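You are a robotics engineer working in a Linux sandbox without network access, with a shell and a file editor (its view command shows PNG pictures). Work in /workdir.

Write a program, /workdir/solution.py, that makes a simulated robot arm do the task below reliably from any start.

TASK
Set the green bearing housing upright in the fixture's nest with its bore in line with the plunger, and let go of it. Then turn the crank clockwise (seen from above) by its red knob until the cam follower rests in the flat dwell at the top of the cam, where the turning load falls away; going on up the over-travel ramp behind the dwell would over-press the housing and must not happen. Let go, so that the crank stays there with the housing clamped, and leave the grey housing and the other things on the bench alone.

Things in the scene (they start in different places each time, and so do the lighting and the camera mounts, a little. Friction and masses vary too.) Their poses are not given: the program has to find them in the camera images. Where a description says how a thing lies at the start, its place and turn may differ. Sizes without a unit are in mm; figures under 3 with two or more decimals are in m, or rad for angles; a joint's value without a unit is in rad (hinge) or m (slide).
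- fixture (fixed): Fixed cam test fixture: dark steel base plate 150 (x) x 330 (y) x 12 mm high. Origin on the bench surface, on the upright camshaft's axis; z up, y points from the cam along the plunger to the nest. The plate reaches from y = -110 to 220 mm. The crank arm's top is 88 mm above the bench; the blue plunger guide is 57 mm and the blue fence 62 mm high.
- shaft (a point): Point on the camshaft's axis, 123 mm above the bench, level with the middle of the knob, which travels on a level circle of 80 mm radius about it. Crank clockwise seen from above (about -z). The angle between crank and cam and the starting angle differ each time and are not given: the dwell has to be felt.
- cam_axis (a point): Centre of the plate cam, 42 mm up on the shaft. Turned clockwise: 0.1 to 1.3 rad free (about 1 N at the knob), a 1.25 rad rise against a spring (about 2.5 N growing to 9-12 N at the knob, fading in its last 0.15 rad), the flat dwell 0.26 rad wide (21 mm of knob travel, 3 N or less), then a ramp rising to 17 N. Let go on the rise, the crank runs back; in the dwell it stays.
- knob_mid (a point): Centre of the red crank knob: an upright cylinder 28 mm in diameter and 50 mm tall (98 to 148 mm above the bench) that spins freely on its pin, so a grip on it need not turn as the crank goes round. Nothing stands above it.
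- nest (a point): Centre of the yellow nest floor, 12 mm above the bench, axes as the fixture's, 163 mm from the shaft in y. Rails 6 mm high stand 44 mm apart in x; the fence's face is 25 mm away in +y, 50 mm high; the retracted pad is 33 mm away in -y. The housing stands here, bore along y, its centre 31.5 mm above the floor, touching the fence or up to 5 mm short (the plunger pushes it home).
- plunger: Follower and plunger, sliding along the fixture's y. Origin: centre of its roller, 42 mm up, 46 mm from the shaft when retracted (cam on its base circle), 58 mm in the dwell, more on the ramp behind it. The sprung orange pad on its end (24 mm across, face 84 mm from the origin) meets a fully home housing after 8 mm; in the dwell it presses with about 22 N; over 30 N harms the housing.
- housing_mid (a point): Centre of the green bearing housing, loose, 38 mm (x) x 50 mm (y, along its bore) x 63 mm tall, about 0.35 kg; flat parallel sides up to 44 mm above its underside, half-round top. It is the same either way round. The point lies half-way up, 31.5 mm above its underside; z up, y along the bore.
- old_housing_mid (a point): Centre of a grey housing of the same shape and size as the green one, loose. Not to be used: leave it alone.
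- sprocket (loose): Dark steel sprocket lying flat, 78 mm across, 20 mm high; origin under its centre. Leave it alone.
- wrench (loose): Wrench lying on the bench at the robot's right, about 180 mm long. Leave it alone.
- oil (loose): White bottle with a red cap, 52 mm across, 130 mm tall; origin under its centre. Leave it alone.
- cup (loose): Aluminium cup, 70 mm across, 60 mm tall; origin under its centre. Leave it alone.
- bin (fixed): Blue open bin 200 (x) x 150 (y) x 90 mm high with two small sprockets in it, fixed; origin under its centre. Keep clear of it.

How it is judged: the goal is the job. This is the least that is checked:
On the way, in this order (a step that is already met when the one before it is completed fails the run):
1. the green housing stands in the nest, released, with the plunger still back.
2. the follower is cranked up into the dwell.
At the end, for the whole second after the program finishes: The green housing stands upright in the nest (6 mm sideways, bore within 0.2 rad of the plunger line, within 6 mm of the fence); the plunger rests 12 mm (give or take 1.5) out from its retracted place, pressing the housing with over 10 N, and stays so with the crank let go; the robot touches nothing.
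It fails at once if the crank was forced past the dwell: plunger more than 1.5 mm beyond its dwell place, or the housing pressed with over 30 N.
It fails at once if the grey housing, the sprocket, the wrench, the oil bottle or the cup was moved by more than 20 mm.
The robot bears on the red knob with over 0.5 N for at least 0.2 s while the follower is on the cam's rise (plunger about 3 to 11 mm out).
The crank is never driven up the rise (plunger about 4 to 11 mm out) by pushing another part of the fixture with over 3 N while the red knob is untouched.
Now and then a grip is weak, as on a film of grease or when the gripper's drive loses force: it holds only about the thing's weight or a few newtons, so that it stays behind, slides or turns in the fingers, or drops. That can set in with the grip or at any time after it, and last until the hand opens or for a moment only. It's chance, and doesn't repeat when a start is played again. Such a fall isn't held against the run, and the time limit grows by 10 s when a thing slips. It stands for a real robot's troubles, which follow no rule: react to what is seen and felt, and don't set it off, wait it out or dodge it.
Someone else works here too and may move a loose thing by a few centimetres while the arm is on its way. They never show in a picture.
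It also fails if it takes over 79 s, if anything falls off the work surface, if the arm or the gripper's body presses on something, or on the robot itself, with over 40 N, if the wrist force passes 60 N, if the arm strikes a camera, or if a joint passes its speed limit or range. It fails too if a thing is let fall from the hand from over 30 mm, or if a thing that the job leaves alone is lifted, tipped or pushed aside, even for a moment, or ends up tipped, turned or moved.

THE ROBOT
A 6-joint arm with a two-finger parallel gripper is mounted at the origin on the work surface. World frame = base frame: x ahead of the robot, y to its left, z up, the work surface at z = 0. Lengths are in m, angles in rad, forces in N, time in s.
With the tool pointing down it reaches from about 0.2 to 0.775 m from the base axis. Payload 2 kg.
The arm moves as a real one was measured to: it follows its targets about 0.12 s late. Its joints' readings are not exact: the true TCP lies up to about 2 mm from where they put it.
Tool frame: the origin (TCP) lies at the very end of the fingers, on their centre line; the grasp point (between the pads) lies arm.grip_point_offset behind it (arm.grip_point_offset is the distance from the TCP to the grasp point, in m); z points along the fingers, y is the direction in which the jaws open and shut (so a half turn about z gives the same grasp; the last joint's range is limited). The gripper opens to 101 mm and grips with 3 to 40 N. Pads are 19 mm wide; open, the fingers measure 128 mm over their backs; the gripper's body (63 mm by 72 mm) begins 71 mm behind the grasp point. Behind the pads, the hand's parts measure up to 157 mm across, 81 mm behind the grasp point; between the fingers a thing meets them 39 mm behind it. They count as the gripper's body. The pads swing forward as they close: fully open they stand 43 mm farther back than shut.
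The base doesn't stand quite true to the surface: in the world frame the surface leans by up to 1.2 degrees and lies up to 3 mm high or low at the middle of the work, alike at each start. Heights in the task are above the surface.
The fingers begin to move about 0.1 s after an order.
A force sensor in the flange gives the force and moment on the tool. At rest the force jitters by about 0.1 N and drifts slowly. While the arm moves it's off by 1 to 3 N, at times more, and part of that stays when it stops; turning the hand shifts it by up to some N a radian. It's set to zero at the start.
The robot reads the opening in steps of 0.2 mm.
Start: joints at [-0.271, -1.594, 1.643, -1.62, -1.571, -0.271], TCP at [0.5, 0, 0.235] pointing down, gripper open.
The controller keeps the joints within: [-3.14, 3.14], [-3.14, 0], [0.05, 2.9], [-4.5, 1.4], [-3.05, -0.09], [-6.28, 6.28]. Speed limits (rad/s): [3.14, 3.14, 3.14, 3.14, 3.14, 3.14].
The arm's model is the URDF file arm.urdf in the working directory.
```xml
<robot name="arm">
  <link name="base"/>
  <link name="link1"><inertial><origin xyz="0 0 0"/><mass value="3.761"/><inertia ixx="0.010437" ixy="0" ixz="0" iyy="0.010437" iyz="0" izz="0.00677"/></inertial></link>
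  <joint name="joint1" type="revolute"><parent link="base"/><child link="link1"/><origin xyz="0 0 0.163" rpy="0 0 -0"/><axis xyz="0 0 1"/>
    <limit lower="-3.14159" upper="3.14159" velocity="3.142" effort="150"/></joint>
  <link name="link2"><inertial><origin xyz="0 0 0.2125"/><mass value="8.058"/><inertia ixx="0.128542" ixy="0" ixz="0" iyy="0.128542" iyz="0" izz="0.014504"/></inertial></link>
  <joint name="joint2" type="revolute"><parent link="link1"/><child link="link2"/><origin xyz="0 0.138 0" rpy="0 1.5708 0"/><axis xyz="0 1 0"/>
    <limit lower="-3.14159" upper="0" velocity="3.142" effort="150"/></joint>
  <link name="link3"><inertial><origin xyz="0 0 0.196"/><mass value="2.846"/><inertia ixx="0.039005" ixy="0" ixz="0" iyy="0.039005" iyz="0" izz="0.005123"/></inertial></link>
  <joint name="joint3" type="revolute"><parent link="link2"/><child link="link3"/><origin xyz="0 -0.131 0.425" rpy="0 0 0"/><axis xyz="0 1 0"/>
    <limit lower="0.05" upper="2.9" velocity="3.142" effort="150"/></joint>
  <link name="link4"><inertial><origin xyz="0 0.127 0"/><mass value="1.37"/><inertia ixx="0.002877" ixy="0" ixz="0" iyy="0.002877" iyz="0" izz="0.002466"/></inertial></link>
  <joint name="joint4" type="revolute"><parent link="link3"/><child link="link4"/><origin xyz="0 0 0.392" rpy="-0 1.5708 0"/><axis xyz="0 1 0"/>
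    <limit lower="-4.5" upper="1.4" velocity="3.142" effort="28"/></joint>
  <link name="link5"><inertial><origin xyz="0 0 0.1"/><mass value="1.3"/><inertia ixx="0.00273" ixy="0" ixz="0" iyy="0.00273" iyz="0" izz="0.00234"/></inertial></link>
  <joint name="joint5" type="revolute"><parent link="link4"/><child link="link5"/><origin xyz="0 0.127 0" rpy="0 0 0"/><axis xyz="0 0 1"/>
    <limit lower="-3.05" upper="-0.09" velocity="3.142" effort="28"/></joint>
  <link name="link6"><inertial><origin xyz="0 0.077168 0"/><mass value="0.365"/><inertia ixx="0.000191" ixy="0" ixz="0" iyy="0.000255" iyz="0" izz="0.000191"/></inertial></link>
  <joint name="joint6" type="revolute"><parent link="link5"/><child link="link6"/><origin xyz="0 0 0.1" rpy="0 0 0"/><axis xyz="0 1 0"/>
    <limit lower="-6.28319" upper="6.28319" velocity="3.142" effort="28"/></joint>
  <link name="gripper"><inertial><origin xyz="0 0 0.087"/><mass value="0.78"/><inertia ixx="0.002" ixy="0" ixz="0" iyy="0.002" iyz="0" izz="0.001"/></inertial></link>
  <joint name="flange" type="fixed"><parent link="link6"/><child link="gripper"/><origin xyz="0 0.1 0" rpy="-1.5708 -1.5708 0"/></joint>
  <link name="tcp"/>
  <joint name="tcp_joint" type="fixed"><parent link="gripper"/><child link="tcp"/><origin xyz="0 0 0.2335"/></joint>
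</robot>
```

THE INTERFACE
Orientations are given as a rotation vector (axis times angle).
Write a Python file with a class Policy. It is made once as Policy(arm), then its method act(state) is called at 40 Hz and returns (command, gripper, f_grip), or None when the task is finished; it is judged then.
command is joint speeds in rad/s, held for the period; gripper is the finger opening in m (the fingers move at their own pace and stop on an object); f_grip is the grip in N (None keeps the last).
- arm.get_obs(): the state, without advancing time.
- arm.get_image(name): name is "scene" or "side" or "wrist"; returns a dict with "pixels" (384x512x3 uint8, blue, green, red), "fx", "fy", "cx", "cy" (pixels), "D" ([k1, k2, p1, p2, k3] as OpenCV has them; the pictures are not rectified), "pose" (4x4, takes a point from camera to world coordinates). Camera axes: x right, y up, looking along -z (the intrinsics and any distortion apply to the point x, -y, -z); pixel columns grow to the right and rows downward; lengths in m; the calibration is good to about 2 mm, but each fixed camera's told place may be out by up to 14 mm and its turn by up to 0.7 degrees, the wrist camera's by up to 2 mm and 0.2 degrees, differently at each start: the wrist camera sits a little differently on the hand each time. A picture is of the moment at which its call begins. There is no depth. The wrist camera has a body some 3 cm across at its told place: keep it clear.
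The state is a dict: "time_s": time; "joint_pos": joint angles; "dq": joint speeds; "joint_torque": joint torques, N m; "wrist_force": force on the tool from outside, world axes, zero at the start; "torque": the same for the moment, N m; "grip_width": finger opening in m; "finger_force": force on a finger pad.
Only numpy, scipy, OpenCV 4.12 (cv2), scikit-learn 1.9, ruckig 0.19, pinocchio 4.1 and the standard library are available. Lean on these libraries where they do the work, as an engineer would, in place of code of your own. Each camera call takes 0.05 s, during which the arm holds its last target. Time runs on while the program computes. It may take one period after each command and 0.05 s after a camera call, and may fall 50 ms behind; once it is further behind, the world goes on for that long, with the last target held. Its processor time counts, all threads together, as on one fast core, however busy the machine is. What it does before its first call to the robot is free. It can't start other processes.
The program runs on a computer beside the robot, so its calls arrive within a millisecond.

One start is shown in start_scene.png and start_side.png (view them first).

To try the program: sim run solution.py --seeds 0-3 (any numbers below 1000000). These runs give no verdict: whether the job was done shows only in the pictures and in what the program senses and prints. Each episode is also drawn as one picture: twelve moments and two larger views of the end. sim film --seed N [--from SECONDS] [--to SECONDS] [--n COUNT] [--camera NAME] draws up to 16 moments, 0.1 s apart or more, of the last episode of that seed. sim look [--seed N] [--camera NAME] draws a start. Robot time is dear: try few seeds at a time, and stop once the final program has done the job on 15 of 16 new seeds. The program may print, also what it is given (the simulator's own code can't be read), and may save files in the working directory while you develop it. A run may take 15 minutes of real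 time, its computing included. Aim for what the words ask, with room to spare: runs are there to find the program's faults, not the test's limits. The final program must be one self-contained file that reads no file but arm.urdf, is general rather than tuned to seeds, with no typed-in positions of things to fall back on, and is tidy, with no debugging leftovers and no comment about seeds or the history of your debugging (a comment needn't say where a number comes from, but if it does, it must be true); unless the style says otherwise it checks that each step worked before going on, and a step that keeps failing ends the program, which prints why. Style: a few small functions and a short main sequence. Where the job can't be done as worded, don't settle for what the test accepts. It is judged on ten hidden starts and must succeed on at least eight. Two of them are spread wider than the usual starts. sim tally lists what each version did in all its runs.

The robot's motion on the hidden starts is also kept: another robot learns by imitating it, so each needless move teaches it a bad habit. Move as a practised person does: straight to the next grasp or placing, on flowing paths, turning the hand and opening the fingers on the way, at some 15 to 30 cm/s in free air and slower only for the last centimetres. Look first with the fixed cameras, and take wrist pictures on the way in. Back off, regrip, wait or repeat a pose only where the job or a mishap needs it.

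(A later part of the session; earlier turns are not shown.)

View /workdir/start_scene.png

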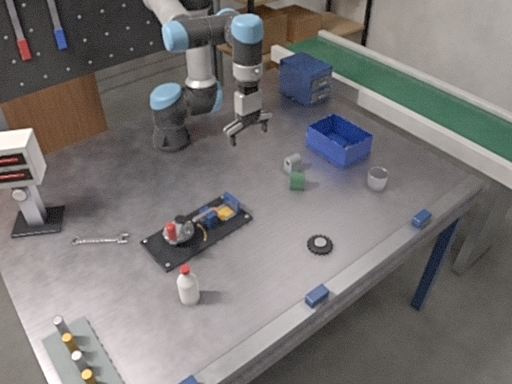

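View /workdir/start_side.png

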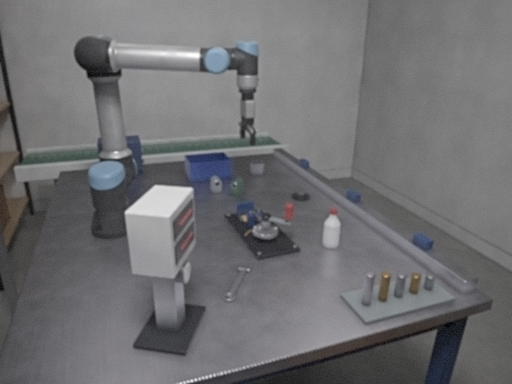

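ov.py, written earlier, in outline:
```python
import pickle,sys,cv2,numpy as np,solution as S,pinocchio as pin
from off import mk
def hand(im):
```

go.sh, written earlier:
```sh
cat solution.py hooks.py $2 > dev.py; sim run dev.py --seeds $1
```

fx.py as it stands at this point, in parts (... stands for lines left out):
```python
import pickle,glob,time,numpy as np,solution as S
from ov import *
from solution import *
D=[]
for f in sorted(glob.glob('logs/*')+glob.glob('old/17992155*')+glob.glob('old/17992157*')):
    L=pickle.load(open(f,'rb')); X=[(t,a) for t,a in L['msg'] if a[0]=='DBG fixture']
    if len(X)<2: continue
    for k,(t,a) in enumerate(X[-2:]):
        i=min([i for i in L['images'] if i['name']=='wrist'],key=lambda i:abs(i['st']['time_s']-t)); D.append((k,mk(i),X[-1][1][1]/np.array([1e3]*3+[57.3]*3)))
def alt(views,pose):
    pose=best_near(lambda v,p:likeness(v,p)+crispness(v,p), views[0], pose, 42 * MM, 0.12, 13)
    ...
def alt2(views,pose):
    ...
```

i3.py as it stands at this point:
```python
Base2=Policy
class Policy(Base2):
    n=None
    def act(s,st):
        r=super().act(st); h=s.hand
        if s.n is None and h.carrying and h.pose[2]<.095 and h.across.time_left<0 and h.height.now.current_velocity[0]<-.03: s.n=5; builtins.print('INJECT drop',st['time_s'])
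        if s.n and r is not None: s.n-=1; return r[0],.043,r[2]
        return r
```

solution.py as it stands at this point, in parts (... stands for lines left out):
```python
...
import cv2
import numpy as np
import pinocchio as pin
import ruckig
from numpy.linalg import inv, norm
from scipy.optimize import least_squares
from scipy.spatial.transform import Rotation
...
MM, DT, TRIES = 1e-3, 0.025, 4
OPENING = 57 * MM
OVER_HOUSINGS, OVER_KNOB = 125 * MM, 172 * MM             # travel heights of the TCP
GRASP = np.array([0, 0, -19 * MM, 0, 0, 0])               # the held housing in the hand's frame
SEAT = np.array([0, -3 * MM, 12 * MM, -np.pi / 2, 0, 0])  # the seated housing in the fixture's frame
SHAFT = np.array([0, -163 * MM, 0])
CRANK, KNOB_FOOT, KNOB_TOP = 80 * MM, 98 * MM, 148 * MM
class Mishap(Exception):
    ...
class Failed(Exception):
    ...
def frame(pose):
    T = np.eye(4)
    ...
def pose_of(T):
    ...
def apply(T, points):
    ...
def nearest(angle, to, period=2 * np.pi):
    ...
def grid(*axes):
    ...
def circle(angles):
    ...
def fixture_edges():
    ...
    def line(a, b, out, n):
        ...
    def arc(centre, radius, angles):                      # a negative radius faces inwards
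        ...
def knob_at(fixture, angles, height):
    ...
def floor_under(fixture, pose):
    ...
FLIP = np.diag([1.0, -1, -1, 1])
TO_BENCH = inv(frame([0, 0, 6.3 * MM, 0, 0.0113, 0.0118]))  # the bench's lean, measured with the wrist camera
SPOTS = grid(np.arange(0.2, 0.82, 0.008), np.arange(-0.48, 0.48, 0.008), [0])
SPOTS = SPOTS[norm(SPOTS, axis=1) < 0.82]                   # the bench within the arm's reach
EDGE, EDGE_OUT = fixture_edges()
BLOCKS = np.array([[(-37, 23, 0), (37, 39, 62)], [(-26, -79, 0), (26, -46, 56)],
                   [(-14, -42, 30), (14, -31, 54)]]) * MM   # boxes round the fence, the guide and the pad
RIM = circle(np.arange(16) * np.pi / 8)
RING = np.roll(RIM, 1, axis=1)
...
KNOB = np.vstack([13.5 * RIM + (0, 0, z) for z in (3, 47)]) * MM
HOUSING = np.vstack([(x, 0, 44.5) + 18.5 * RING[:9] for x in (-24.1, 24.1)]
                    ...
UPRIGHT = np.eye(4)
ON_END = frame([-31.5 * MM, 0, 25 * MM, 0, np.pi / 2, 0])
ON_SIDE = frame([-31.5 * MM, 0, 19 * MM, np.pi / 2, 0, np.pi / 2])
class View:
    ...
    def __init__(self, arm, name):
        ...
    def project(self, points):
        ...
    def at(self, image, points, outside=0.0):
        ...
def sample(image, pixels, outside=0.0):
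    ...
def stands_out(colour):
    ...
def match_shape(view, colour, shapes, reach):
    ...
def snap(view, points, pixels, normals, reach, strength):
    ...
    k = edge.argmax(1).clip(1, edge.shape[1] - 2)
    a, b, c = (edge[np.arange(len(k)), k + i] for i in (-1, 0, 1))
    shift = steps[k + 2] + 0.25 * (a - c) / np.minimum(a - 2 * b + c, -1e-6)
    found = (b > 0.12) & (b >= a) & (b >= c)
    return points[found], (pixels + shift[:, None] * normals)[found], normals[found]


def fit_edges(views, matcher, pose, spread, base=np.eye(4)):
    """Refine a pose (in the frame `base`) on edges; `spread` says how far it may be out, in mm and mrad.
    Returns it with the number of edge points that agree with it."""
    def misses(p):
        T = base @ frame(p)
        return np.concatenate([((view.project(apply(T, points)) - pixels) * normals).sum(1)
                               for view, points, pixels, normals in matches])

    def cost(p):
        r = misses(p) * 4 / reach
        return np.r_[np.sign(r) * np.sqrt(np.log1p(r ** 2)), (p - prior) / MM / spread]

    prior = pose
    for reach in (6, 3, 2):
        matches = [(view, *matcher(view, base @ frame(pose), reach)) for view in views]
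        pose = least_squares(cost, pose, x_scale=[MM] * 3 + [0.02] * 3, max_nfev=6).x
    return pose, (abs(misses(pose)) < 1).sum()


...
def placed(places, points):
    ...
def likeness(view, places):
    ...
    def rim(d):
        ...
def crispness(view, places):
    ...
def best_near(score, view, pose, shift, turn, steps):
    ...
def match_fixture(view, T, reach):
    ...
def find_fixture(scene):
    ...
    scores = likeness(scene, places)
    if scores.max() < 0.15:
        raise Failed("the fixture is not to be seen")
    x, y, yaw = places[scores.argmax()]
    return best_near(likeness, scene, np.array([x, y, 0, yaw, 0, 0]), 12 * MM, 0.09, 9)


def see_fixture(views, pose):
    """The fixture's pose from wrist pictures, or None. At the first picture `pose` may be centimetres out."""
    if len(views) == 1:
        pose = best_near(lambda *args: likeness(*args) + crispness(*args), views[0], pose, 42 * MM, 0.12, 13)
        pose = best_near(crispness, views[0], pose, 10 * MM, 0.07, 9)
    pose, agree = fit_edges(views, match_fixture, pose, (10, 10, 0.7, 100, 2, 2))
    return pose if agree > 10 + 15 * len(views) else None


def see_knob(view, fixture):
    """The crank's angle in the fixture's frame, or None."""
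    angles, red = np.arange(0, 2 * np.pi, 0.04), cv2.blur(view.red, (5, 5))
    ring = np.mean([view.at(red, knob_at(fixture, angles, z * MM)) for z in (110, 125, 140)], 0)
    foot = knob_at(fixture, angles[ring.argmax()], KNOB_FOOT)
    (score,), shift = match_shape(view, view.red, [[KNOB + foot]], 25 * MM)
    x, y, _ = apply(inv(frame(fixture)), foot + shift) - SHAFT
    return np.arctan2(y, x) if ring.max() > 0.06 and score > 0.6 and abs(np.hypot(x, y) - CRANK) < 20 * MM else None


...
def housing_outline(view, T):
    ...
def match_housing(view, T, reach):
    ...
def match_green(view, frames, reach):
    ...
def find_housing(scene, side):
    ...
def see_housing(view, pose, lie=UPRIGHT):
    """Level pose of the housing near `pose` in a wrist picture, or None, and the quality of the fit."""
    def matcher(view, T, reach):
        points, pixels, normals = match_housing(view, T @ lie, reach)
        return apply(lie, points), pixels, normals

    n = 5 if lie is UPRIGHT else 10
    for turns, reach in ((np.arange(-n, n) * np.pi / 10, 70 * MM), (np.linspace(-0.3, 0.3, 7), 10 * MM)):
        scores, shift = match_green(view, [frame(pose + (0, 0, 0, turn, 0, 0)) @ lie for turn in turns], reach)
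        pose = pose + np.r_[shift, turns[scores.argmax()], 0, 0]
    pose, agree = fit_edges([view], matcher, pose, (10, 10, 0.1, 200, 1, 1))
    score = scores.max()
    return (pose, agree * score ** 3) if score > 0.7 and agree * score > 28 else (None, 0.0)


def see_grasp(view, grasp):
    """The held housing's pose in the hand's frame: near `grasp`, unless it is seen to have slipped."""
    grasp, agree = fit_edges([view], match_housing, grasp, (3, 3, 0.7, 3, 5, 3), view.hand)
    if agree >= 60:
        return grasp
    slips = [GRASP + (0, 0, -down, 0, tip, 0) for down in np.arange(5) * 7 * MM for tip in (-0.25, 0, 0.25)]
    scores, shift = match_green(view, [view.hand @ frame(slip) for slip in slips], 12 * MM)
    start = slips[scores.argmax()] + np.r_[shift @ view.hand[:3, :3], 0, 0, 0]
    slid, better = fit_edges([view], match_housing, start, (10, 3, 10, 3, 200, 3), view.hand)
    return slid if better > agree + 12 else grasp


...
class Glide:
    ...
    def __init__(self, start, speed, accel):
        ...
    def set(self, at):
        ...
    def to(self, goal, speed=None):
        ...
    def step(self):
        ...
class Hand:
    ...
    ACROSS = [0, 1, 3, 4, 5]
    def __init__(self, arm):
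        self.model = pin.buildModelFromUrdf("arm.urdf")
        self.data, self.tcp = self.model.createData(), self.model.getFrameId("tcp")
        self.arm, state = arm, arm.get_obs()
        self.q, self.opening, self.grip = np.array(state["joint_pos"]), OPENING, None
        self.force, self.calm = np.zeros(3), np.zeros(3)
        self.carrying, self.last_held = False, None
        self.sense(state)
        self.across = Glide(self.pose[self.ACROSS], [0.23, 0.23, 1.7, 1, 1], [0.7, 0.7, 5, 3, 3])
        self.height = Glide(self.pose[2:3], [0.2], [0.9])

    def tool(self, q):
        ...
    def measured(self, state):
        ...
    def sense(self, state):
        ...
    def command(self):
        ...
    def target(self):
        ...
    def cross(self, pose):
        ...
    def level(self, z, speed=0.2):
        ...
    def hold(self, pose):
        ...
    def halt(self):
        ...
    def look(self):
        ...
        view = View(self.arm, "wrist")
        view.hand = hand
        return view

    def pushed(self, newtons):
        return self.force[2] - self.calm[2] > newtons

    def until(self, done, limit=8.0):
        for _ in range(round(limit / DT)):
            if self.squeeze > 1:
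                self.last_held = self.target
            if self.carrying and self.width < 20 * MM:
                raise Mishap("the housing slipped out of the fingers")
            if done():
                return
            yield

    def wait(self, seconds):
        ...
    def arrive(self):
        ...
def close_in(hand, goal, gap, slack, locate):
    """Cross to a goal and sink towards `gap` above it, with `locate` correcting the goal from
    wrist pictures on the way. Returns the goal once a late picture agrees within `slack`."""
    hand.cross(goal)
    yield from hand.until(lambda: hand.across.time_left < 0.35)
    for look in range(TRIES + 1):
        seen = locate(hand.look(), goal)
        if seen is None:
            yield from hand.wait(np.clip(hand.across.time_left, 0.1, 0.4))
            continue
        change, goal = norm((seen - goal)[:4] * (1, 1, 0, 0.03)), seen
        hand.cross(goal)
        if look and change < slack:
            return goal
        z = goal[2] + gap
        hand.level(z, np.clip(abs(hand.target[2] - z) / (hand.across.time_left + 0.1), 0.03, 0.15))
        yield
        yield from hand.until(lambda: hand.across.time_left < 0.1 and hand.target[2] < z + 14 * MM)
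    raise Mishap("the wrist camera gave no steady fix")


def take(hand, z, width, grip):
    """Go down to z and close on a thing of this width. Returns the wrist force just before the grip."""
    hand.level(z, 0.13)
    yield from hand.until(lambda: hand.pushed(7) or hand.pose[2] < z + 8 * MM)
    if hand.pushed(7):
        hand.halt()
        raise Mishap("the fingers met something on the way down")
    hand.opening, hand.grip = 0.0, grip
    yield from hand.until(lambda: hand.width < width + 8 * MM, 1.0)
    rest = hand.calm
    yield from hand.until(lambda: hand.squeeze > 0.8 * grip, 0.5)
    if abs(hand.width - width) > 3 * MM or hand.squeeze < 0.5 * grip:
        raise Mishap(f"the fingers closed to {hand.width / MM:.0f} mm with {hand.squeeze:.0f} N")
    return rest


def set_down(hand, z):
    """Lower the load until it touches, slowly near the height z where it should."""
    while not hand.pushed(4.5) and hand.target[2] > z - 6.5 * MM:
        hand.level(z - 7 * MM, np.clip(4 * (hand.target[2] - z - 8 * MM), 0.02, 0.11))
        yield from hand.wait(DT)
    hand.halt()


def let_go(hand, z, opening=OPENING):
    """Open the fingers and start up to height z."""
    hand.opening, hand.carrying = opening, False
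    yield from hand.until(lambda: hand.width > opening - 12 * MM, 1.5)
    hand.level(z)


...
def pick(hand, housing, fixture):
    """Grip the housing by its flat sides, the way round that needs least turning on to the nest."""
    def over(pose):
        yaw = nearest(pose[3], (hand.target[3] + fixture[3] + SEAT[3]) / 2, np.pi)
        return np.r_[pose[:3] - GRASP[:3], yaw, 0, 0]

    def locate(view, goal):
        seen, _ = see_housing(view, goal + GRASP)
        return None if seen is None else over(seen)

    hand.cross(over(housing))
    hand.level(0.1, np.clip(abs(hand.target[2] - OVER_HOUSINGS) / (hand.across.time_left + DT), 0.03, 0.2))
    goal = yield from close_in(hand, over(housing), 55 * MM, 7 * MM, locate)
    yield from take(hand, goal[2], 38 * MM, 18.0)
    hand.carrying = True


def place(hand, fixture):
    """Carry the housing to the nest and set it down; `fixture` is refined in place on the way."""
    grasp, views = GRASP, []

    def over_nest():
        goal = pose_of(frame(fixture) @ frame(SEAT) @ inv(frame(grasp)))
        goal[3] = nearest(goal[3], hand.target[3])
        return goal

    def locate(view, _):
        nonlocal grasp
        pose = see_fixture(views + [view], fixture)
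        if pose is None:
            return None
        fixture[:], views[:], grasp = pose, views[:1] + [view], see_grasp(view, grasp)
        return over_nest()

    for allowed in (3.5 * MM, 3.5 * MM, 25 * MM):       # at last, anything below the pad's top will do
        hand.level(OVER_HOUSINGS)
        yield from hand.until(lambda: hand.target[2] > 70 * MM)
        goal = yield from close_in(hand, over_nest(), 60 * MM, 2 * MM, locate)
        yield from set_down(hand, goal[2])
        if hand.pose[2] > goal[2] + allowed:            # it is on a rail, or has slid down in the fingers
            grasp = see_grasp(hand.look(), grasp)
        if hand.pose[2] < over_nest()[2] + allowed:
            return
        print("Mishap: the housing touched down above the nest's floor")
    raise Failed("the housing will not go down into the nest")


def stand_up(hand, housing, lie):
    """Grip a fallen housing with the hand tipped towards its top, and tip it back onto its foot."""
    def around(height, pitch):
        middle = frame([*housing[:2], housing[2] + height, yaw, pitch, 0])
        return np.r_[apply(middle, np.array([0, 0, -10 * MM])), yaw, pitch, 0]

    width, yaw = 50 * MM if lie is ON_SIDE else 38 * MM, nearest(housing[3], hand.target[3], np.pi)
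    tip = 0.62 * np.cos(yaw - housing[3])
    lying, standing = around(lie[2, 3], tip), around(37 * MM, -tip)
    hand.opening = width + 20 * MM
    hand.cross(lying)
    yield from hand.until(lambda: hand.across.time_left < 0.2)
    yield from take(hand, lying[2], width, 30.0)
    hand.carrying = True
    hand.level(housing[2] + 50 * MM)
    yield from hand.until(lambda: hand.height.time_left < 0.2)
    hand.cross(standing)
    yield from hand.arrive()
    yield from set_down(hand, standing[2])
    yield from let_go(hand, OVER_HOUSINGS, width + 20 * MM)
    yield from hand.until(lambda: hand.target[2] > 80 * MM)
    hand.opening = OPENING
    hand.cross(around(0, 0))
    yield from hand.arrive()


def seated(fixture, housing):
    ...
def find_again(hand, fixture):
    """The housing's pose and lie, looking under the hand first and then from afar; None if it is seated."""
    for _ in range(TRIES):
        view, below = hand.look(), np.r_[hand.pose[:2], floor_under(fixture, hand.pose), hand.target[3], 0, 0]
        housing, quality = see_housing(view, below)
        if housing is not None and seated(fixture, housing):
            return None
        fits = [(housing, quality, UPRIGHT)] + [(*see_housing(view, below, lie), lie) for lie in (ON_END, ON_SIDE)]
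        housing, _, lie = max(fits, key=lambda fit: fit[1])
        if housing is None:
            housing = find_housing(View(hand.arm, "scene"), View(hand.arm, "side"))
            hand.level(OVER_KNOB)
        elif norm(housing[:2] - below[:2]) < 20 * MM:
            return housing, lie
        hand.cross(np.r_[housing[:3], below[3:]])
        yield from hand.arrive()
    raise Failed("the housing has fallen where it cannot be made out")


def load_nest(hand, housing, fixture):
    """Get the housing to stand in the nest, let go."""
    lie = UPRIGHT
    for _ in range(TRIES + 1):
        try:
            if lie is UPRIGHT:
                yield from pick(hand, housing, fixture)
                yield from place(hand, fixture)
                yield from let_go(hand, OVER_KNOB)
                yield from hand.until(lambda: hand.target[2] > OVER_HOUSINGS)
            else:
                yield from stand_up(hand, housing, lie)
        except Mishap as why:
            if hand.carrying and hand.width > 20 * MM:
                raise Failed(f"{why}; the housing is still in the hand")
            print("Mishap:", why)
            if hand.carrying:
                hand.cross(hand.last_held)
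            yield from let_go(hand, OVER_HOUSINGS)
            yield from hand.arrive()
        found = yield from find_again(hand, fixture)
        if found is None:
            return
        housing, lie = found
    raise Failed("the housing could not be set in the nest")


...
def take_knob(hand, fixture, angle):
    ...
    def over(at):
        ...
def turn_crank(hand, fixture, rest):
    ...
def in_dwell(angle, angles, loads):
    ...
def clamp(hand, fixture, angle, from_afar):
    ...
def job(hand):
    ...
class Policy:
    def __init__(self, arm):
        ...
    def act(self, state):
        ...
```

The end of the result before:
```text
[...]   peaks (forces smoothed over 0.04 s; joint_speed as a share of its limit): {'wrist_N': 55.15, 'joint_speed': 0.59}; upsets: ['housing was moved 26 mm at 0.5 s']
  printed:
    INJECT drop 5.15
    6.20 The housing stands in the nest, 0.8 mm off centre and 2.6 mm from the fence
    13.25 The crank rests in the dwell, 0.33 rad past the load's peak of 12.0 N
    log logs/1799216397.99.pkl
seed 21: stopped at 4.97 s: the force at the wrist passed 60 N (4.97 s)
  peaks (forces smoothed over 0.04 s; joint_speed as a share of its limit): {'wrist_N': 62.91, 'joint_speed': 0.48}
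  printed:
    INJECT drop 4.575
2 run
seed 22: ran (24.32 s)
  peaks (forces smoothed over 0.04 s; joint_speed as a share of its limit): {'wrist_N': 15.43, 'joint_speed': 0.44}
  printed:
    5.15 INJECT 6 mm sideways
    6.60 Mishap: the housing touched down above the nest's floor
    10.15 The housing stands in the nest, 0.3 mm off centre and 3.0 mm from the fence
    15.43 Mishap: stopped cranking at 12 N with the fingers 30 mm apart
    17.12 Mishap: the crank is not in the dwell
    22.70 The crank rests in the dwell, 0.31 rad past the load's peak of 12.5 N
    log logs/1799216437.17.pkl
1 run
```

```bash
cd /workdir; python3 - <<'E'
import pickle,cv2,numpy as np,solution as S
from ov import *
U=np.array([1e3]*3+[57.3]*3)
T=np.array(pickle.load(open('logs/1799216397.99.pkl','rb'))['ticks'])
for r in T[(T[:,0]>5.1)&(T[:,0]<5.75)]: print(r[[0,3,9,15,16,17]]*[1,1e3,1e3,1,1e3,1])
L=pickle.load(open('logs/1799216374.53.pkl','rb')); F=S.find_fixture(mk(L['images'][0])); print(F*U)
I=[i for i in L['images'] if i['name']=='wrist' and .03<i['st']['grip_width']<.04]
fe=S.fit_edges
def spy(*a):
    r=fe(*a); print('  fit',r[0]*U,r[1]); return r
S.fit_edges=spy; views=[]; g=S.GRASP
for i in I:
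    v=mk(i); v.hand=hand(i); print(i['st']['time_s']); p=S.see_fixture(views+[v],F)
    if p is not None: F=p; views=views[:1]+[v]; g=S.see_grasp(v,g)
cv2.imwrite('m.png',np.hstack([i['pixels'] for i in I[:3]]))
E
```

View /workdir/m.png

```text
[ 5.12 96.21 83.18 -2.52 37.6  18.17]
[ 5.15 93.97 80.43 -2.7  37.6  18.17]
[ 5.17 91.56 77.68 -3.12 37.6  18.18]
[ 5.2  89.02 74.93 -2.44 37.6  18.18]
[ 5.22 86.4  72.18 -1.86 37.6  18.18]
[ 5.25 83.73 69.43 -2.62 37.6  18.18]
[ 5.28 81.06 66.68  0.11 39.6   0.  ]
[ 5.3  78.44 63.93  1.68 42.2   0.  ]
[ 5.33 75.78 61.19  0.69 42.8   0.  ]
[ 5.35 73.07 58.56  0.77 43.    0.  ]
[ 5.38 70.34 56.12 -0.44 43.    0.  ]
[ 5.4  67.6  53.98 -0.16 41.    0.47]
[ 5.42 64.89 52.23 -0.84 38.    0.  ]
[ 5.45 62.27 62.27 13.07 35.    6.77]
[ 5.53 58.79 62.27 65.04 34.6  26.93]
[ 5.55 58.51 62.27 52.13 35.   24.56]
[ 5.58 59.14 62.27 11.72 34.8  15.46]
[ 5.6  59.68 62.27 -2.9  34.6  16.14]
[ 5.62 60.06 62.27 -0.23 36.6   0.  ]
[ 5.65 60.65 62.27  0.69 39.6   0.  ]
[ 5.67 61.2  62.27  0.7  42.8   0.  ]
[ 5.7  61.6  62.29  0.38 45.8   0.  ]
[ 5.72 61.86 62.41  0.2  49.    0.  ]
[602.   128.     0.   -10.41   0.     0.  ]
16.8
  fit [620.34 137.09  -0.45 -14.96   0.04  -0.08] 27
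  fit [ -0.29  -0.18 -21.86   0.07   0.67   0.2 ] 84
17.275
  fit [620.14 139.38  -0.43 -15.16  -0.08  -0.05] 32
17.425
  fit [620.56 138.63  -0.72 -15.77   0.03  -0.15] 34
17.575
  fit [620.3  138.51  -0.4  -15.87   0.02  -0.18] 31
17.725
  fit [620.2  138.42  -0.64 -15.91   0.02  -0.16] 34
17.925
  fit [620.19 138.35  -0.69 -15.92   0.02  -0.12] 35
```

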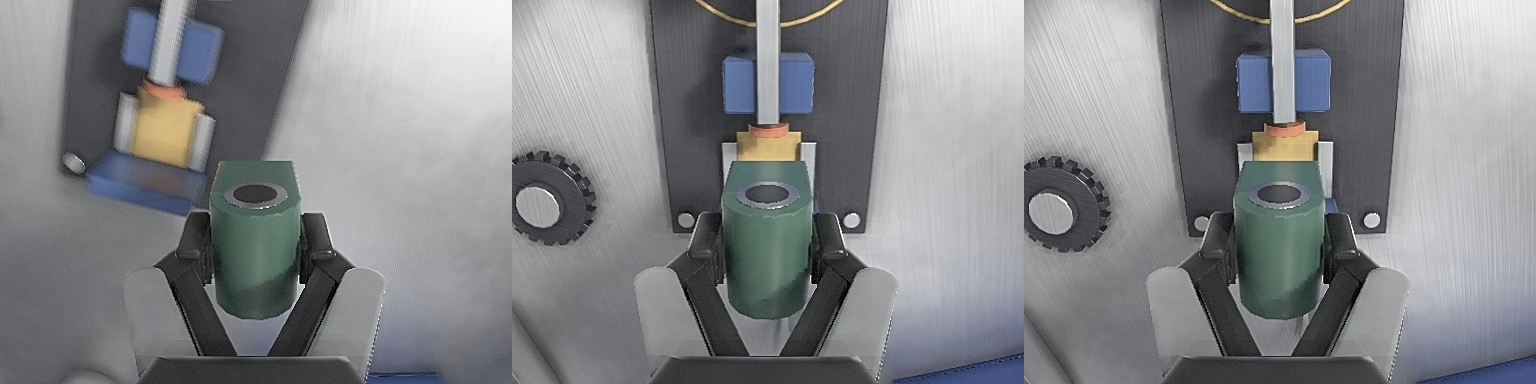

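```bash
cd /workdir; python3 - <<'E'
s=open('solution.py').read()
def rep(a,b):
    global s
    assert s.count(a)==1,a
    s=s.replace(a,b)
def between(a,b,new):
    global s
    i=s.index(a); j=s.index(b,i) if b else len(s); s=s[:i]+new+s[j:]
between("def see_fixture","def see_knob",'''def see_fixture(view, pose):
    """The fixture's pose from a wrist picture, or None; `pose` may be some centimetres out."""
    pose = best_near(lambda *args: likeness(*args) + crispness(*args), view, pose, 42 * MM, 0.12, 13)
    pose = best_near(crispness, view, pose, 10 * MM, 0.07, 9)
    pose, agree = fit_edges(view, match_fixture, pose, (10, 10, 0.7, 100, 2, 2))
    return pose if agree > 20 else None


''')
rep("def fit_edges(views,","def fit_edges(view,")
rep('''        T = base @ frame(p)
        return np.concatenate([((view.project(apply(T, points)) - pixels) * normals).sum(1)
                               for view, points, pixels, normals in matches])
''','''        return ((view.project(apply(base @ frame(p), points)) - pixels) * normals).sum(1)
''')
rep("        matches = [(view, *matcher(view, base @ frame(pose), reach)) for view in views]\n","        points, pixels, normals = matcher(view, base @ frame(pose), reach)\n")
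s=s.replace("fit_edges([view],","fit_edges(view,")
rep("    grasp, views = GRASP, []\n","    grasp = GRASP\n")
rep("see_fixture(views + [view], fixture)","see_fixture(view, fixture)")
rep("fixture[:], views[:], grasp = pose, views[:1] + [view], see_grasp(view, grasp)","fixture[:], grasp = pose, see_grasp(view, grasp)")
rep("hand.across.time_left < 0.1 and hand.target[2] < z + 14 * MM","hand.across.time_left < 0.03 and hand.target[2] < z + 14 * MM")
rep('''Returns the goal once a late picture agrees within `slack`."""''','''Those taken at speed may be blurred, so the goal is returned only
    once a later one, taken nearly at rest, agrees within `slack`."""''')
rep("self.carrying, self.last_held = False, None","self.carrying, self.last_held = None, None                  # the load's width, and where it was last felt")
rep('''            if self.carrying and self.width < 20 * MM:
                raise Mishap("the housing slipped out of the fingers")
''','''            elif self.carrying and self.width < self.carrying - 3 * MM:
                self.carrying = None
                if self.pose[2] > self.target[2]:
                    self.halt()
                self.cross(self.last_held)
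                self.level(OVER_HOUSINGS)
                raise Mishap("the housing slipped out of the fingers")
''')
rep('''    def until(self, done, limit=8.0):
''','''    def until(self, done, limit=8.0):
        """Keep moving until done(). If the load is lost, head for the place above where it fell."""
''')
rep("hand.opening, hand.grip = 0.0, grip","hand.opening, hand.grip = width - 8 * MM, grip")
rep("np.clip(4 * (hand.target[2] - z - 8 * MM), 0.02, 0.11)","np.clip(1.8 * (hand.target[2] - z), 0.02, 0.1)")
rep("hand.opening, hand.carrying = opening, False","hand.opening, hand.carrying = opening, None")
rep("38 * MM, 18.0)\n    hand.carrying = True","38 * MM, 13.0)\n    hand.carrying = hand.width")
rep("width, 30.0)\n    hand.carrying = True","width, 25.0)\n    hand.carrying = hand.width")
rep("            grasp = see_grasp(hand.look(), grasp)\n","            yield from hand.wait(0.15)\n            grasp = see_grasp(hand.look(), grasp)\n")
rep("if hand.carrying and hand.width > 20 * MM:","if hand.carrying:")
rep("            if hand.carrying:\n                hand.cross(hand.last_held)\n","")
rep('''            return None
        fits = ''','''            return None
        if hand.height.time_left > 0:                   # bad news is only believed of a picture taken at rest
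            yield from hand.arrive()
            continue
        fits = ''')
rep('''None if it is seated."""
    for _ in range(TRIES):''','''None if it is seated."""
    for _ in range(TRIES + 1):''')
open('solution.py','w').write(s)
E
awk 'length>120' solution.py
python3 - <<'E'
import pickle,glob,numpy as np,solution as S
from ov import *
U=np.array([1e3]*3+[57.3]*3); fe=S.fit_edges; N=[0]
def spy(*a):
    r=fe(*a); N[0]=r[1]; return r
S.fit_edges=spy
for f in sorted(glob.glob('logs/*')+glob.glob('old/17992155*')+glob.glob('old/17992157*')+glob.glob('old/1799215[89]*')):
    L=pickle.load(open(f,'rb')); F=S.find_fixture(mk(L['images'][0])); out=[]
    for i in [i for i in L['images'] if i['name']=='wrist' and .03<i['st']['grip_width']<.04][:3]:
        p=S.see_fixture(mk(i),F); out.append(f'{(p*U)[:4]} {N[0]}' if p is not None else f'None {N[0]}'); F=F if p is None else p
    print(*out)
E
cat > i3.py <<'E'
Base2=Policy
class Policy(Base2):
    n=None
    def act(s,st):
        r=super().act(st); h=s.hand
        if s.n is None and h.carrying and h.pose[2]<ZZ and h.across.time_left<0 and h.height.now.current_velocity[0]<-.03: s.n=NN; builtins.print('INJECT drop',st['time_s'])
        if s.n and r is not None: s.n-=1; return r[0],.040,r[2]
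        return r
E
```

```text
[620.34 137.09  -0.45 -14.96] 27 [617.67 140.35   0.11 -13.86] 42 [617.16 140.24   0.42 -13.67] 39
[474.88 -59.49   0.68   0.59] 47 [475.13 -59.52   0.99   0.47] 35 [475.38 -59.52   0.25   0.21] 23
[577.35 105.68   0.11   4.3 ] 52 [577.52 106.01   0.11   4.51] 35 [576.28 106.12  -0.01   4.66] 29
[605.94  94.3   -0.57 -12.11] 47 [606.14  94.17   0.27 -12.34] 35
[557.78  63.83   0.86   2.17] 42 [558.11  63.69   1.     2.19] 34
[574.86 -24.54  -0.51  -6.34] 56 [575.16 -24.54   0.38  -6.43] 44 [575.14 -24.25   0.26  -6.41] 41
[499.88  93.33   0.12  -3.45] 33 [500.97  93.03   1.44  -3.73] 35
[513.69  61.14   1.18   7.26] 50 [514.53  62.58   0.33   7.79] 35
[507.28   8.77   1.09   7.51] 50 [507.41   9.55   0.94   7.94] 44
[620.68 137.93  -0.9  -15.05] 31 [617.45 140.5    0.67 -13.81] 45 [616.81 140.37   0.22 -13.53] 33
[578.91  46.06   1.19  -9.59] 52 [579.    45.61   1.26  -9.49] 32
[599.28 -34.5    0.65  -6.97] 47 [599.24 -34.49   0.5   -6.96] 29
[427.32  18.27   0.82  10.03] 58 [427.85  18.21   1.11  10.08] 30
[555.39   6.02  -0.15 -10.18] 48 [555.4    6.17  -0.17 -10.26] 56 [555.69   5.82   0.48 -10.29] 39
```

```bash
cd /workdir; mv logs/* old/; (echo "ZZ=.095;NN=4"; cat i3.py) > i5.py; (echo "ZZ=.075;NN=3"; cat i3.py) > i6.py
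(bash go.sh 11 inj_drop.py; bash go.sh 20-21 i5.py; bash go.sh 23 i6.py) | grep -v drawn
```

```text
seed 11: ran (19.5 s)
  peaks (forces smoothed over 0.04 s; joint_speed as a share of its limit): {'wrist_N': 12.74, 'joint_speed': 0.52}
  printed:
    INJECT drop 3.675
    4.00 Mishap: the housing slipped out of the fingers
    10.62 The housing stands in the nest, 0.4 mm off centre and 1.9 mm from the fence
    17.88 The crank rests in the dwell, 0.35 rad past the load's peak of 12.5 N
    log logs/1799216598.57.pkl
1 run
seed 20: ran (15.02 s)
  peaks (forces smoothed over 0.04 s; joint_speed as a share of its limit): {'wrist_N': 12.49, 'joint_speed': 0.59}; upsets: ['housing was moved 26 mm at 0.5 s']
  printed:
    INJECT drop 5.15
    5.42 Mishap: the housing slipped out of the fingers
    6.15 The housing stands in the nest, 0.5 mm off centre and 3.3 mm from the fence
    13.40 The crank rests in the dwell, 0.28 rad past the load's peak of 12.5 N
    log logs/1799216621.83.pkl
seed 21: ran (14.22 s)
  peaks (forces smoothed over 0.04 s; joint_speed as a share of its limit): {'wrist_N': 12.67, 'joint_speed': 0.48}
  printed:
    INJECT drop 4.575
    4.85 Mishap: the housing slipped out of the fingers
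    5.58 The housing stands in the nest, 1.9 mm off centre and -0.2 mm from the fence
    12.60 The crank rests in the dwell, 0.27 rad past the load's peak of 13.1 N
    log logs/1799216621.99.pkl
2 run
seed 23: ran (16.9 s)
  peaks (forces smoothed over 0.04 s; joint_speed as a share of its limit): {'wrist_N': 12.77, 'joint_speed': 0.48}; upsets: ['housing was moved 27 mm at 0.6 s']
  printed:
    INJECT drop 4.875
    5.22 Mishap: the housing touched down above the nest's floor
    8.40 The housing stands in the nest, 0.1 mm off centre and 1.2 mm from the fence
    15.28 The crank rests in the dwell, 0.27 rad past the load's peak of 12.9 N
    log logs/1799216650.85.pkl
1 run
```

```bash
cd /workdir; (bash go.sh 10 inj_drop.py; sim run solution.py --seeds 200-207) | grep -v drawn
```

```text
seed 10: ran (26.3 s)
  peaks (forces smoothed over 0.04 s; joint_speed as a share of its limit): {'wrist_N': 17.13, 'joint_speed': 0.66}
  printed:
    INJECT drop 3.525
    3.85 Mishap: the housing slipped out of the fingers
    17.90 The housing stands in the nest, 0.1 mm off centre and 3.3 mm from the fence
    24.68 The crank rests in the dwell, 0.27 rad past the load's peak of 13.1 N
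    log logs/1799216698.26.pkl
1 run
seed 200: ran (18.22 s)
  peaks (forces smoothed over 0.04 s; joint_speed as a share of its limit): {'wrist_N': 16.54, 'joint_speed': 0.55}
  printed:
    The housing stands in the nest, 0.2 mm off centre and 2.1 mm from the fence
    The crank rests in the dwell, 0.28 rad past the load's peak of 12.4 N
seed 201: ran (15.85 s)
  peaks (forces smoothed over 0.04 s; joint_speed as a share of its limit): {'wrist_N': 13.8, 'joint_speed': 0.46}
  printed:
    The housing stands in the nest, 0.1 mm off centre and 2.9 mm from the fence
    The crank rests in the dwell, 0.26 rad past the load's peak of 12.7 N
seed 202: ran (16.42 s)
  peaks (forces smoothed over 0.04 s; joint_speed as a share of its limit): {'wrist_N': 12.56, 'joint_speed': 0.51}
  printed:
    The housing stands in the nest, 0.0 mm off centre and 2.2 mm from the fence
    The crank rests in the dwell, 0.25 rad past the load's peak of 13.0 N
seed 203: ran (17.05 s)
  peaks (forces smoothed over 0.04 s; joint_speed as a share of its limit): {'wrist_N': 12.9, 'joint_speed': 0.32}; upsets: ['housing was moved 23 mm at 1.3 s']
  printed:
    The housing stands in the nest, 0.1 mm off centre and 3.2 mm from the fence
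    The crank rests in the dwell, 0.25 rad past the load's peak of 13.4 N
seed 204: ran (16.45 s)
  peaks (forces smoothed over 0.04 s; joint_speed as a share of its limit): {'wrist_N': 14.34, 'joint_speed': 0.48}
  printed:
    The housing stands in the nest, 0.2 mm off centre and 2.8 mm from the fence
    The crank rests in the dwell, 0.27 rad past the load's peak of 12.7 N
seed 205: ran (16.47 s)
  peaks (forces smoothed over 0.04 s; joint_speed as a share of its limit): {'wrist_N': 17.57, 'joint_speed': 0.47}; upsets: ['housing was moved 21 mm at 0.9 s']
  printed:
    The housing stands in the nest, 0.1 mm off centre and 2.6 mm from the fence
    The crank rests in the dwell, 0.24 rad past the load's peak of 13.0 N
seed 206: ran (16.1 s)
  peaks (forces smoothed over 0.04 s; joint_speed as a share of its limit): {'wrist_N': 12.67, 'joint_speed': 0.46}; upsets: ['housing was moved 22 mm at 1.2 s']
  printed:
    The housing stands in the nest, 0.1 mm off centre and 1.8 mm from the fence
    The crank rests in the dwell, 0.28 rad past the load's peak of 12.8 N
seed 207: ran (15.8 s)
  peaks (forces smoothed over 0.04 s; joint_speed as a share of its limit): {'wrist_N': 20.27, 'joint_speed': 0.58}; upsets: ['housing was moved 16 mm at 0.7 s']
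  printed:
    The housing stands in the nest, 0.8 mm off centre and 3.1 mm from the fence
    The crank rests in the dwell, 0.27 rad past the load's peak of 12.5 N
8 run
```

```bash
cd /workdir; sim run solution.py --seeds 208-215 | grep -v drawn; sim tally; python3 - <<'E'
import cv2,glob,numpy as np
ims=[cv2.resize(cv2.imread(glob.glob(f'pics/film_*_{s}.png')[-1])[675:,:600],(480,360)) for s in range(200,216)]
cv2.imwrite('m.png',np.vstack([np.hstack(ims[i:i+4]) for i in range(0,16,4)]))
ims=[]
for s in range(200,216):
    f=cv2.imread(glob.glob(f'pics/film_*_{s}.png')[-1]); ims.append(cv2.resize(np.hstack([f[60:210,70:260],f[510:660,970:1160]]),None,fx=1.3,fy=1.3))
cv2.imwrite('m2.png',np.vstack([np.hstack(ims[i:i+4]) for i in range(0,16,4)]))
E
```

View /workdir/m.png

View /workdir/m2.png

```text
seed 208: ran (15.77 s)
  peaks (forces smoothed over 0.04 s; joint_speed as a share of its limit): {'wrist_N': 12.51, 'joint_speed': 0.56}
  printed:
    The housing stands in the nest, 0.5 mm off centre and 2.0 mm from the fence
    The crank rests in the dwell, 0.27 rad past the load's peak of 12.7 N
seed 209: ran (16.6 s)
  peaks (forces smoothed over 0.04 s; joint_speed as a share of its limit): {'wrist_N': 13.61, 'joint_speed': 0.59}
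  printed:
    The housing stands in the nest, 0.0 mm off centre and 2.6 mm from the fence
    The crank rests in the dwell, 0.29 rad past the load's peak of 12.5 N
seed 210: ran (15.97 s)
  peaks (forces smoothed over 0.04 s; joint_speed as a share of its limit): {'wrist_N': 12.87, 'joint_speed': 0.66}; upsets: ['housing was moved 23 mm at 0.7 s']
  printed:
    The housing stands in the nest, 0.6 mm off centre and 2.2 mm from the fence
    The crank rests in the dwell, 0.28 rad past the load's peak of 13.2 N
seed 211: ran (16.72 s)
  peaks (forces smoothed over 0.04 s; joint_speed as a share of its limit): {'wrist_N': 16.39, 'joint_speed': 0.38}; upsets: ['housing was moved 22 mm at 1.1 s']
  printed:
    The housing stands in the nest, 0.7 mm off centre and 2.4 mm from the fence
    The crank rests in the dwell, 0.30 rad past the load's peak of 13.0 N
seed 212: ran (16.1 s)
  peaks (forces smoothed over 0.04 s; joint_speed as a share of its limit): {'wrist_N': 14.58, 'joint_speed': 0.68}
  printed:
    The housing stands in the nest, 1.0 mm off centre and 0.8 mm from the fence
    The crank rests in the dwell, 0.29 rad past the load's peak of 12.8 N
seed 213: ran (16.87 s)
  peaks (forces smoothed over 0.04 s; joint_speed as a share of its limit): {'wrist_N': 15.86, 'joint_speed': 0.27}
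  printed:
    The housing stands in the nest, 0.3 mm off centre and 2.7 mm from the fence
    The crank rests in the dwell, 0.25 rad past the load's peak of 13.5 N
seed 214: ran (15.7 s)
  peaks (forces smoothed over 0.04 s; joint_speed as a share of its limit): {'wrist_N': 17.42, 'joint_speed': 0.57}; upsets: ['housing was moved 24 mm at 0.7 s']
  printed:
    The housing stands in the nest, 0.4 mm off centre and 2.0 mm from the fence
    The crank rests in the dwell, 0.28 rad past the load's peak of 12.8 N
seed 215: ran (16.47 s)
  peaks (forces smoothed over 0.04 s; joint_speed as a share of its limit): {'wrist_N': 12.5, 'joint_speed': 0.58}; upsets: ['housing was moved 25 mm at 0.8 s']
  printed:
    The housing stands in the nest, 0.2 mm off centre and 3.3 mm from the fence
    The crank rests in the dwell, 0.29 rad past the load's peak of 13.0 N
8 run
versions 1-5: 22 runs
version 6, dev.py: 4 runs, on seeds 8-11; peak wrist force 16 N, highest fall 82 mm, largest shift of a thing to be left alone 0 mm
version 7, dev.py: 2 runs, on seeds 12-13; peak wrist force 15 N, highest fall 0 mm, largest shift of a thing to be left alone 0 mm
version 8, dev.py: 1 runs, on seeds 14; peak wrist force 24 N, highest fall 0 mm, largest shift of a thing to be left alone 0 mm
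version 9, dev.py: 1 runs, on seeds 10; peak wrist force 14 N, highest fall 69 mm, largest shift of a thing to be left alone 0 mm
version 10, solution.py: 10 runs, on seeds 100-109; peak wrist force 16 N, highest fall 0 mm, largest shift of a thing to be left alone 0 mm
version 11, dev.py: 1 runs, on seeds 11; peak wrist force 17 N, highest fall 78 mm, largest shift of a thing to be left alone 0 mm
version 12, dev.py: 2 runs, on seeds 20-21; peak wrist force 63 N, highest fall 41 mm, largest shift of a thing to be left alone 0 mm
version 13, dev.py: 1 runs, on seeds 22; peak wrist force 15 N, highest fall 0 mm, largest shift of a thing to be left alone 0 mm
version 14, dev.py: 2 runs, on seeds 10-11; peak wrist force 17 N, highest fall 80 mm, largest shift of a thing to be left alone 0 mm
version 15, dev.py: 2 runs, on seeds 20-21; peak wrist force 13 N, highest fall 40 mm, largest shift of a thing to be left alone 0 mm
version 16, dev.py: 1 runs, on seeds 23; peak wrist force 13 N, highest fall 19 mm, largest shift of a thing to be left alone 0 mm
version 17, solution.py as it stands: 16 runs, on seeds 200-215; peak wrist force 20 N, highest fall 0 mm, largest shift of a thing to be left alone 0 mm
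```

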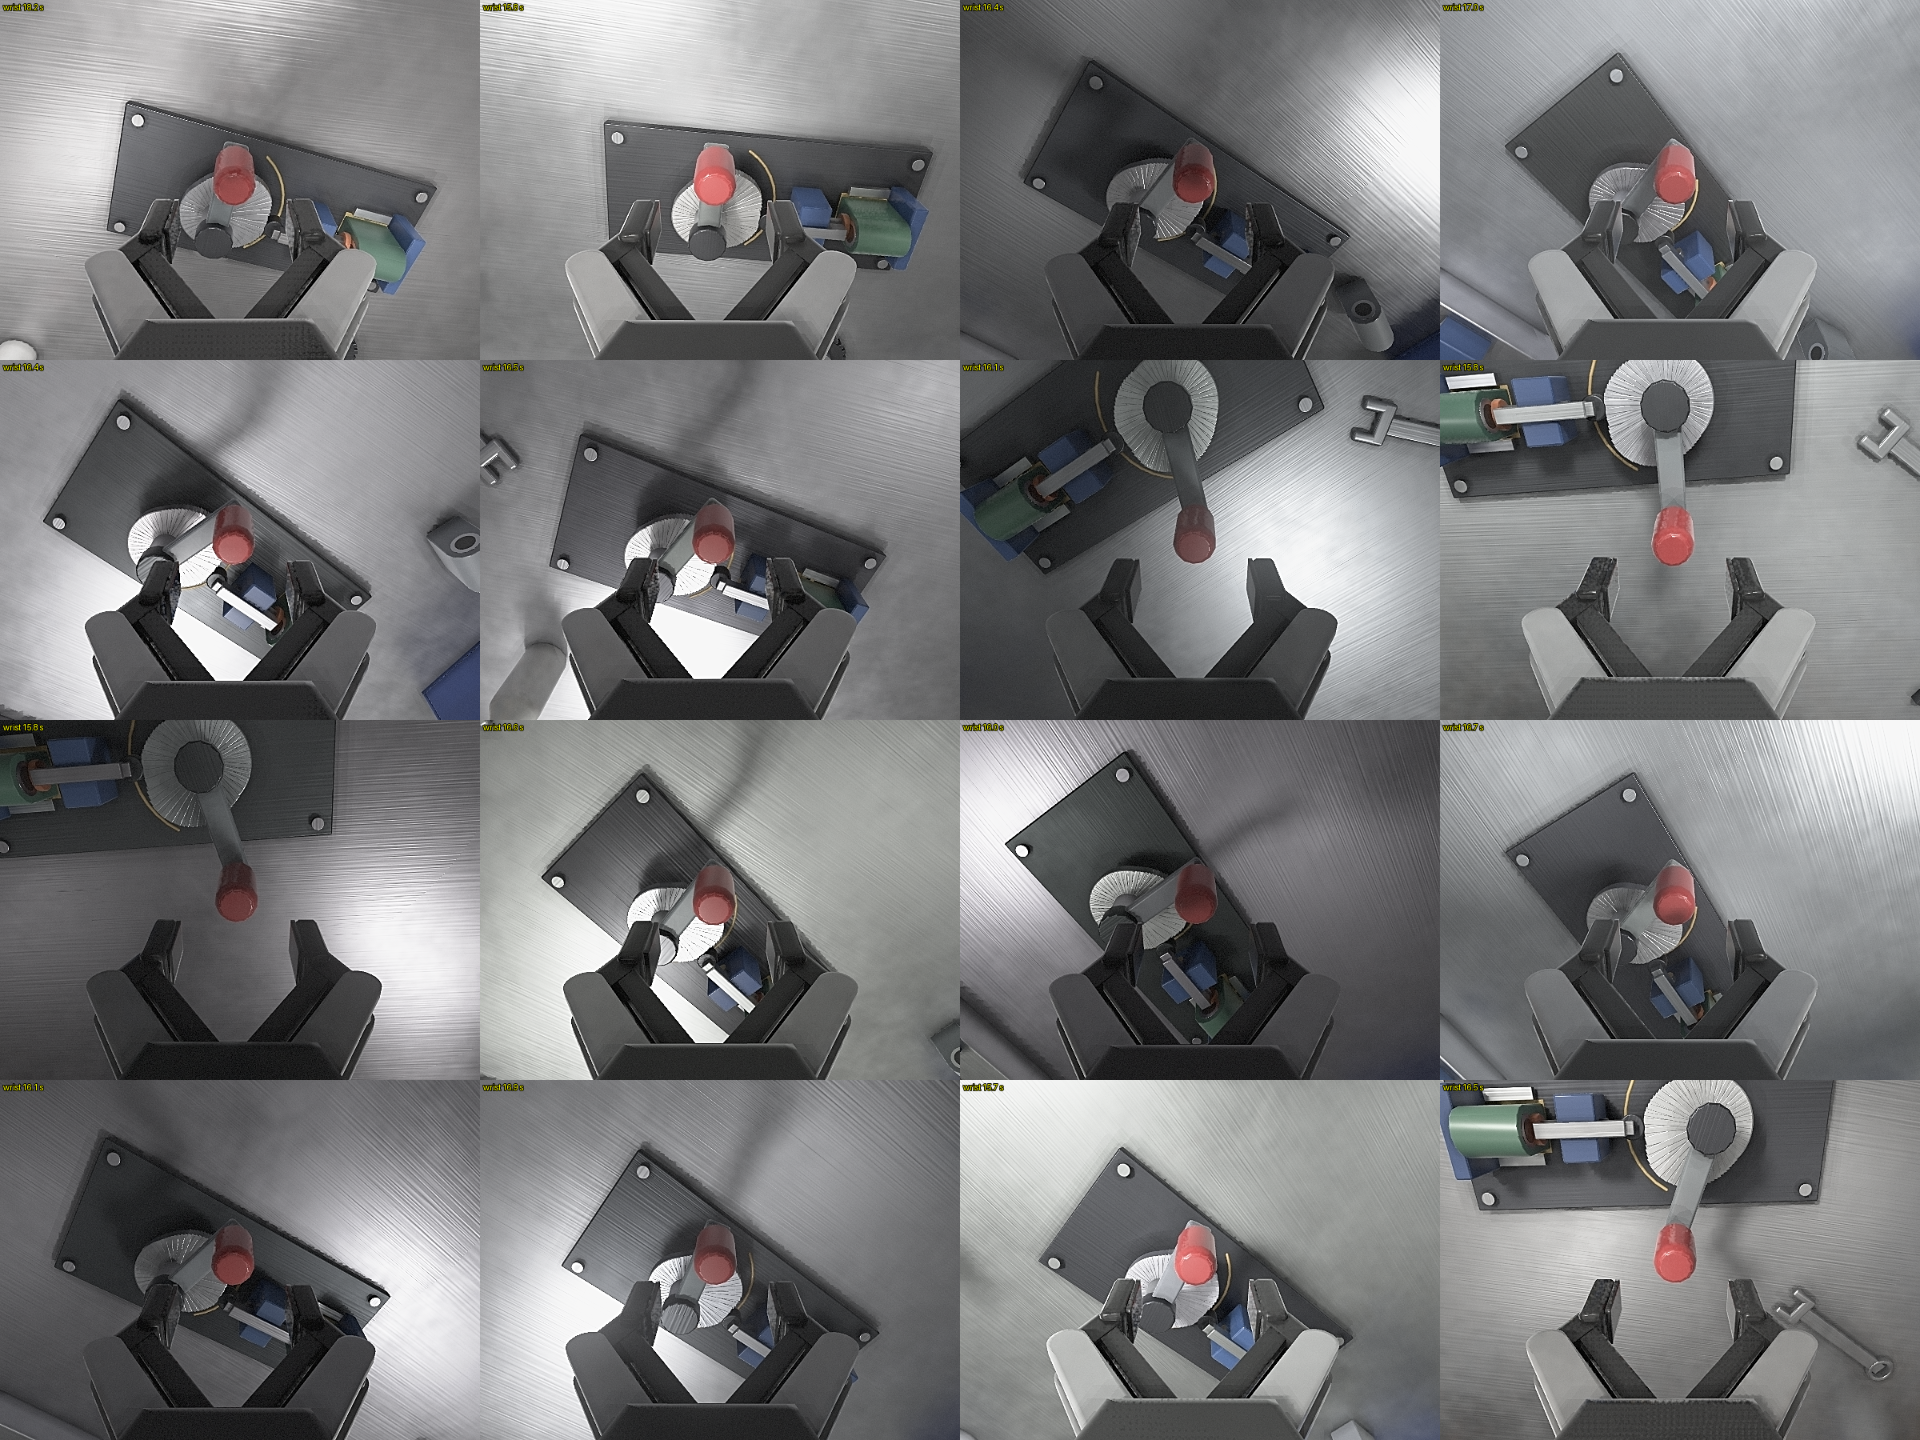

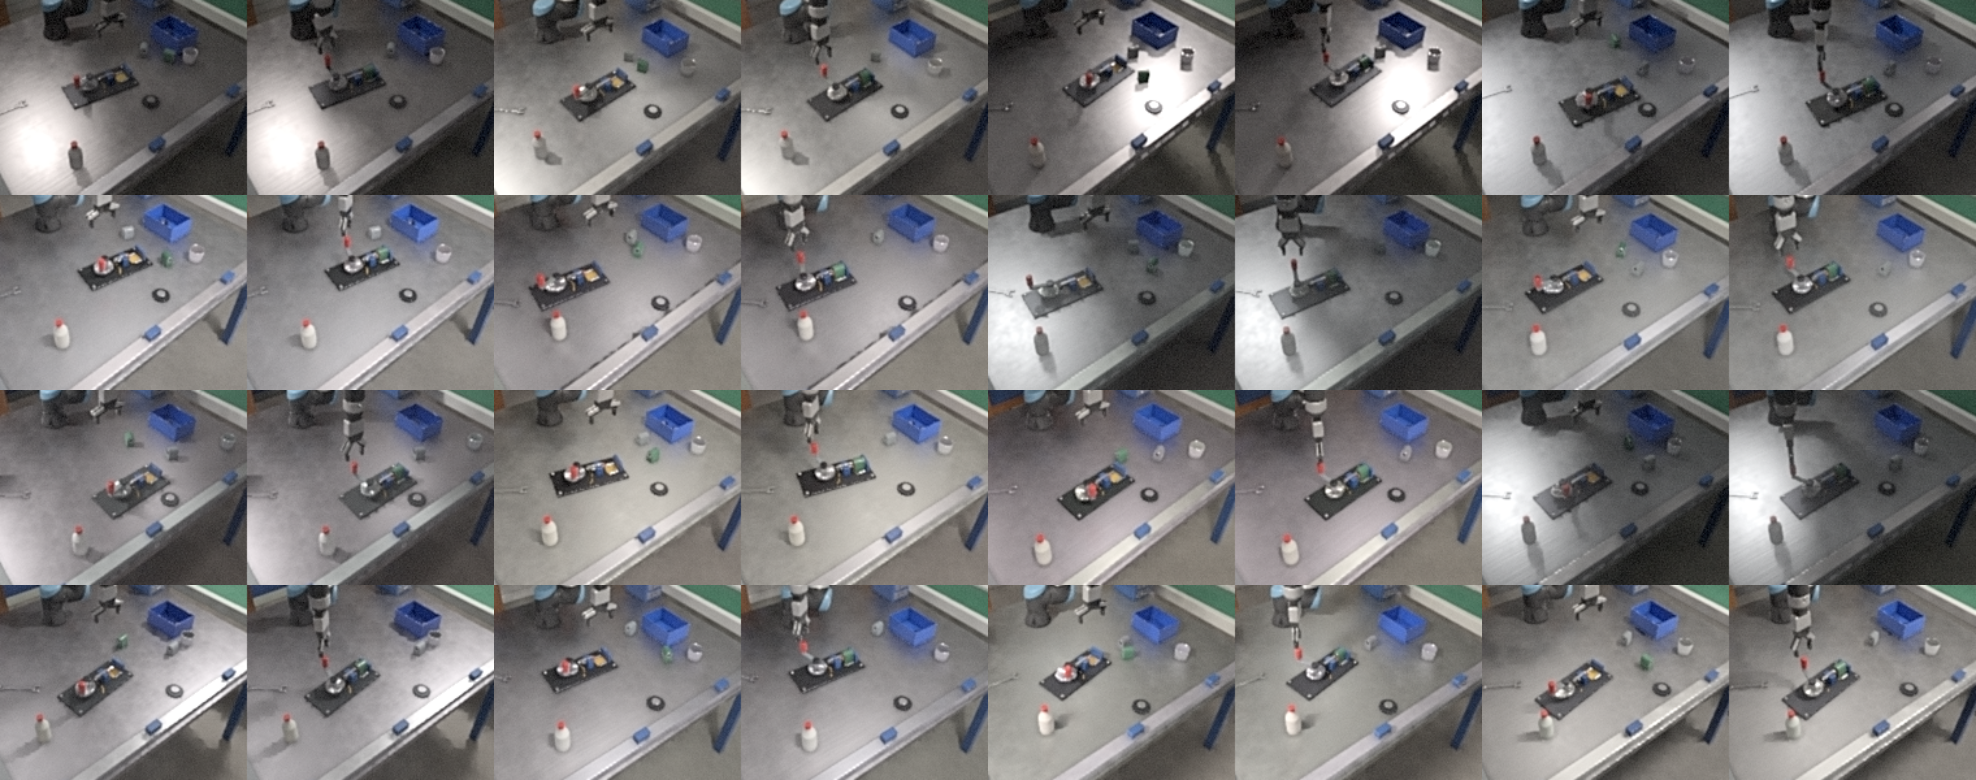

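```bash
cd /workdir; rm -rf data data0 logs old __pycache__ m*.png go.sh; find . -maxdepth 1 -name '*.py' ! -name solution.py -delete; ls; grep -nciE "dbg|seed|debug" solution.py; wc -l solution.py; sim tally | tail -1
```

```text
arm.urdf
pics
solution.py
start_scene.png
start_side.png
0
780 solution.py
version 17, solution.py as it stands: 16 runs, on seeds 200-215; peak wrist force 20 N, highest fall 0 mm, largest shift of a thing to be left alone 0 mm
```

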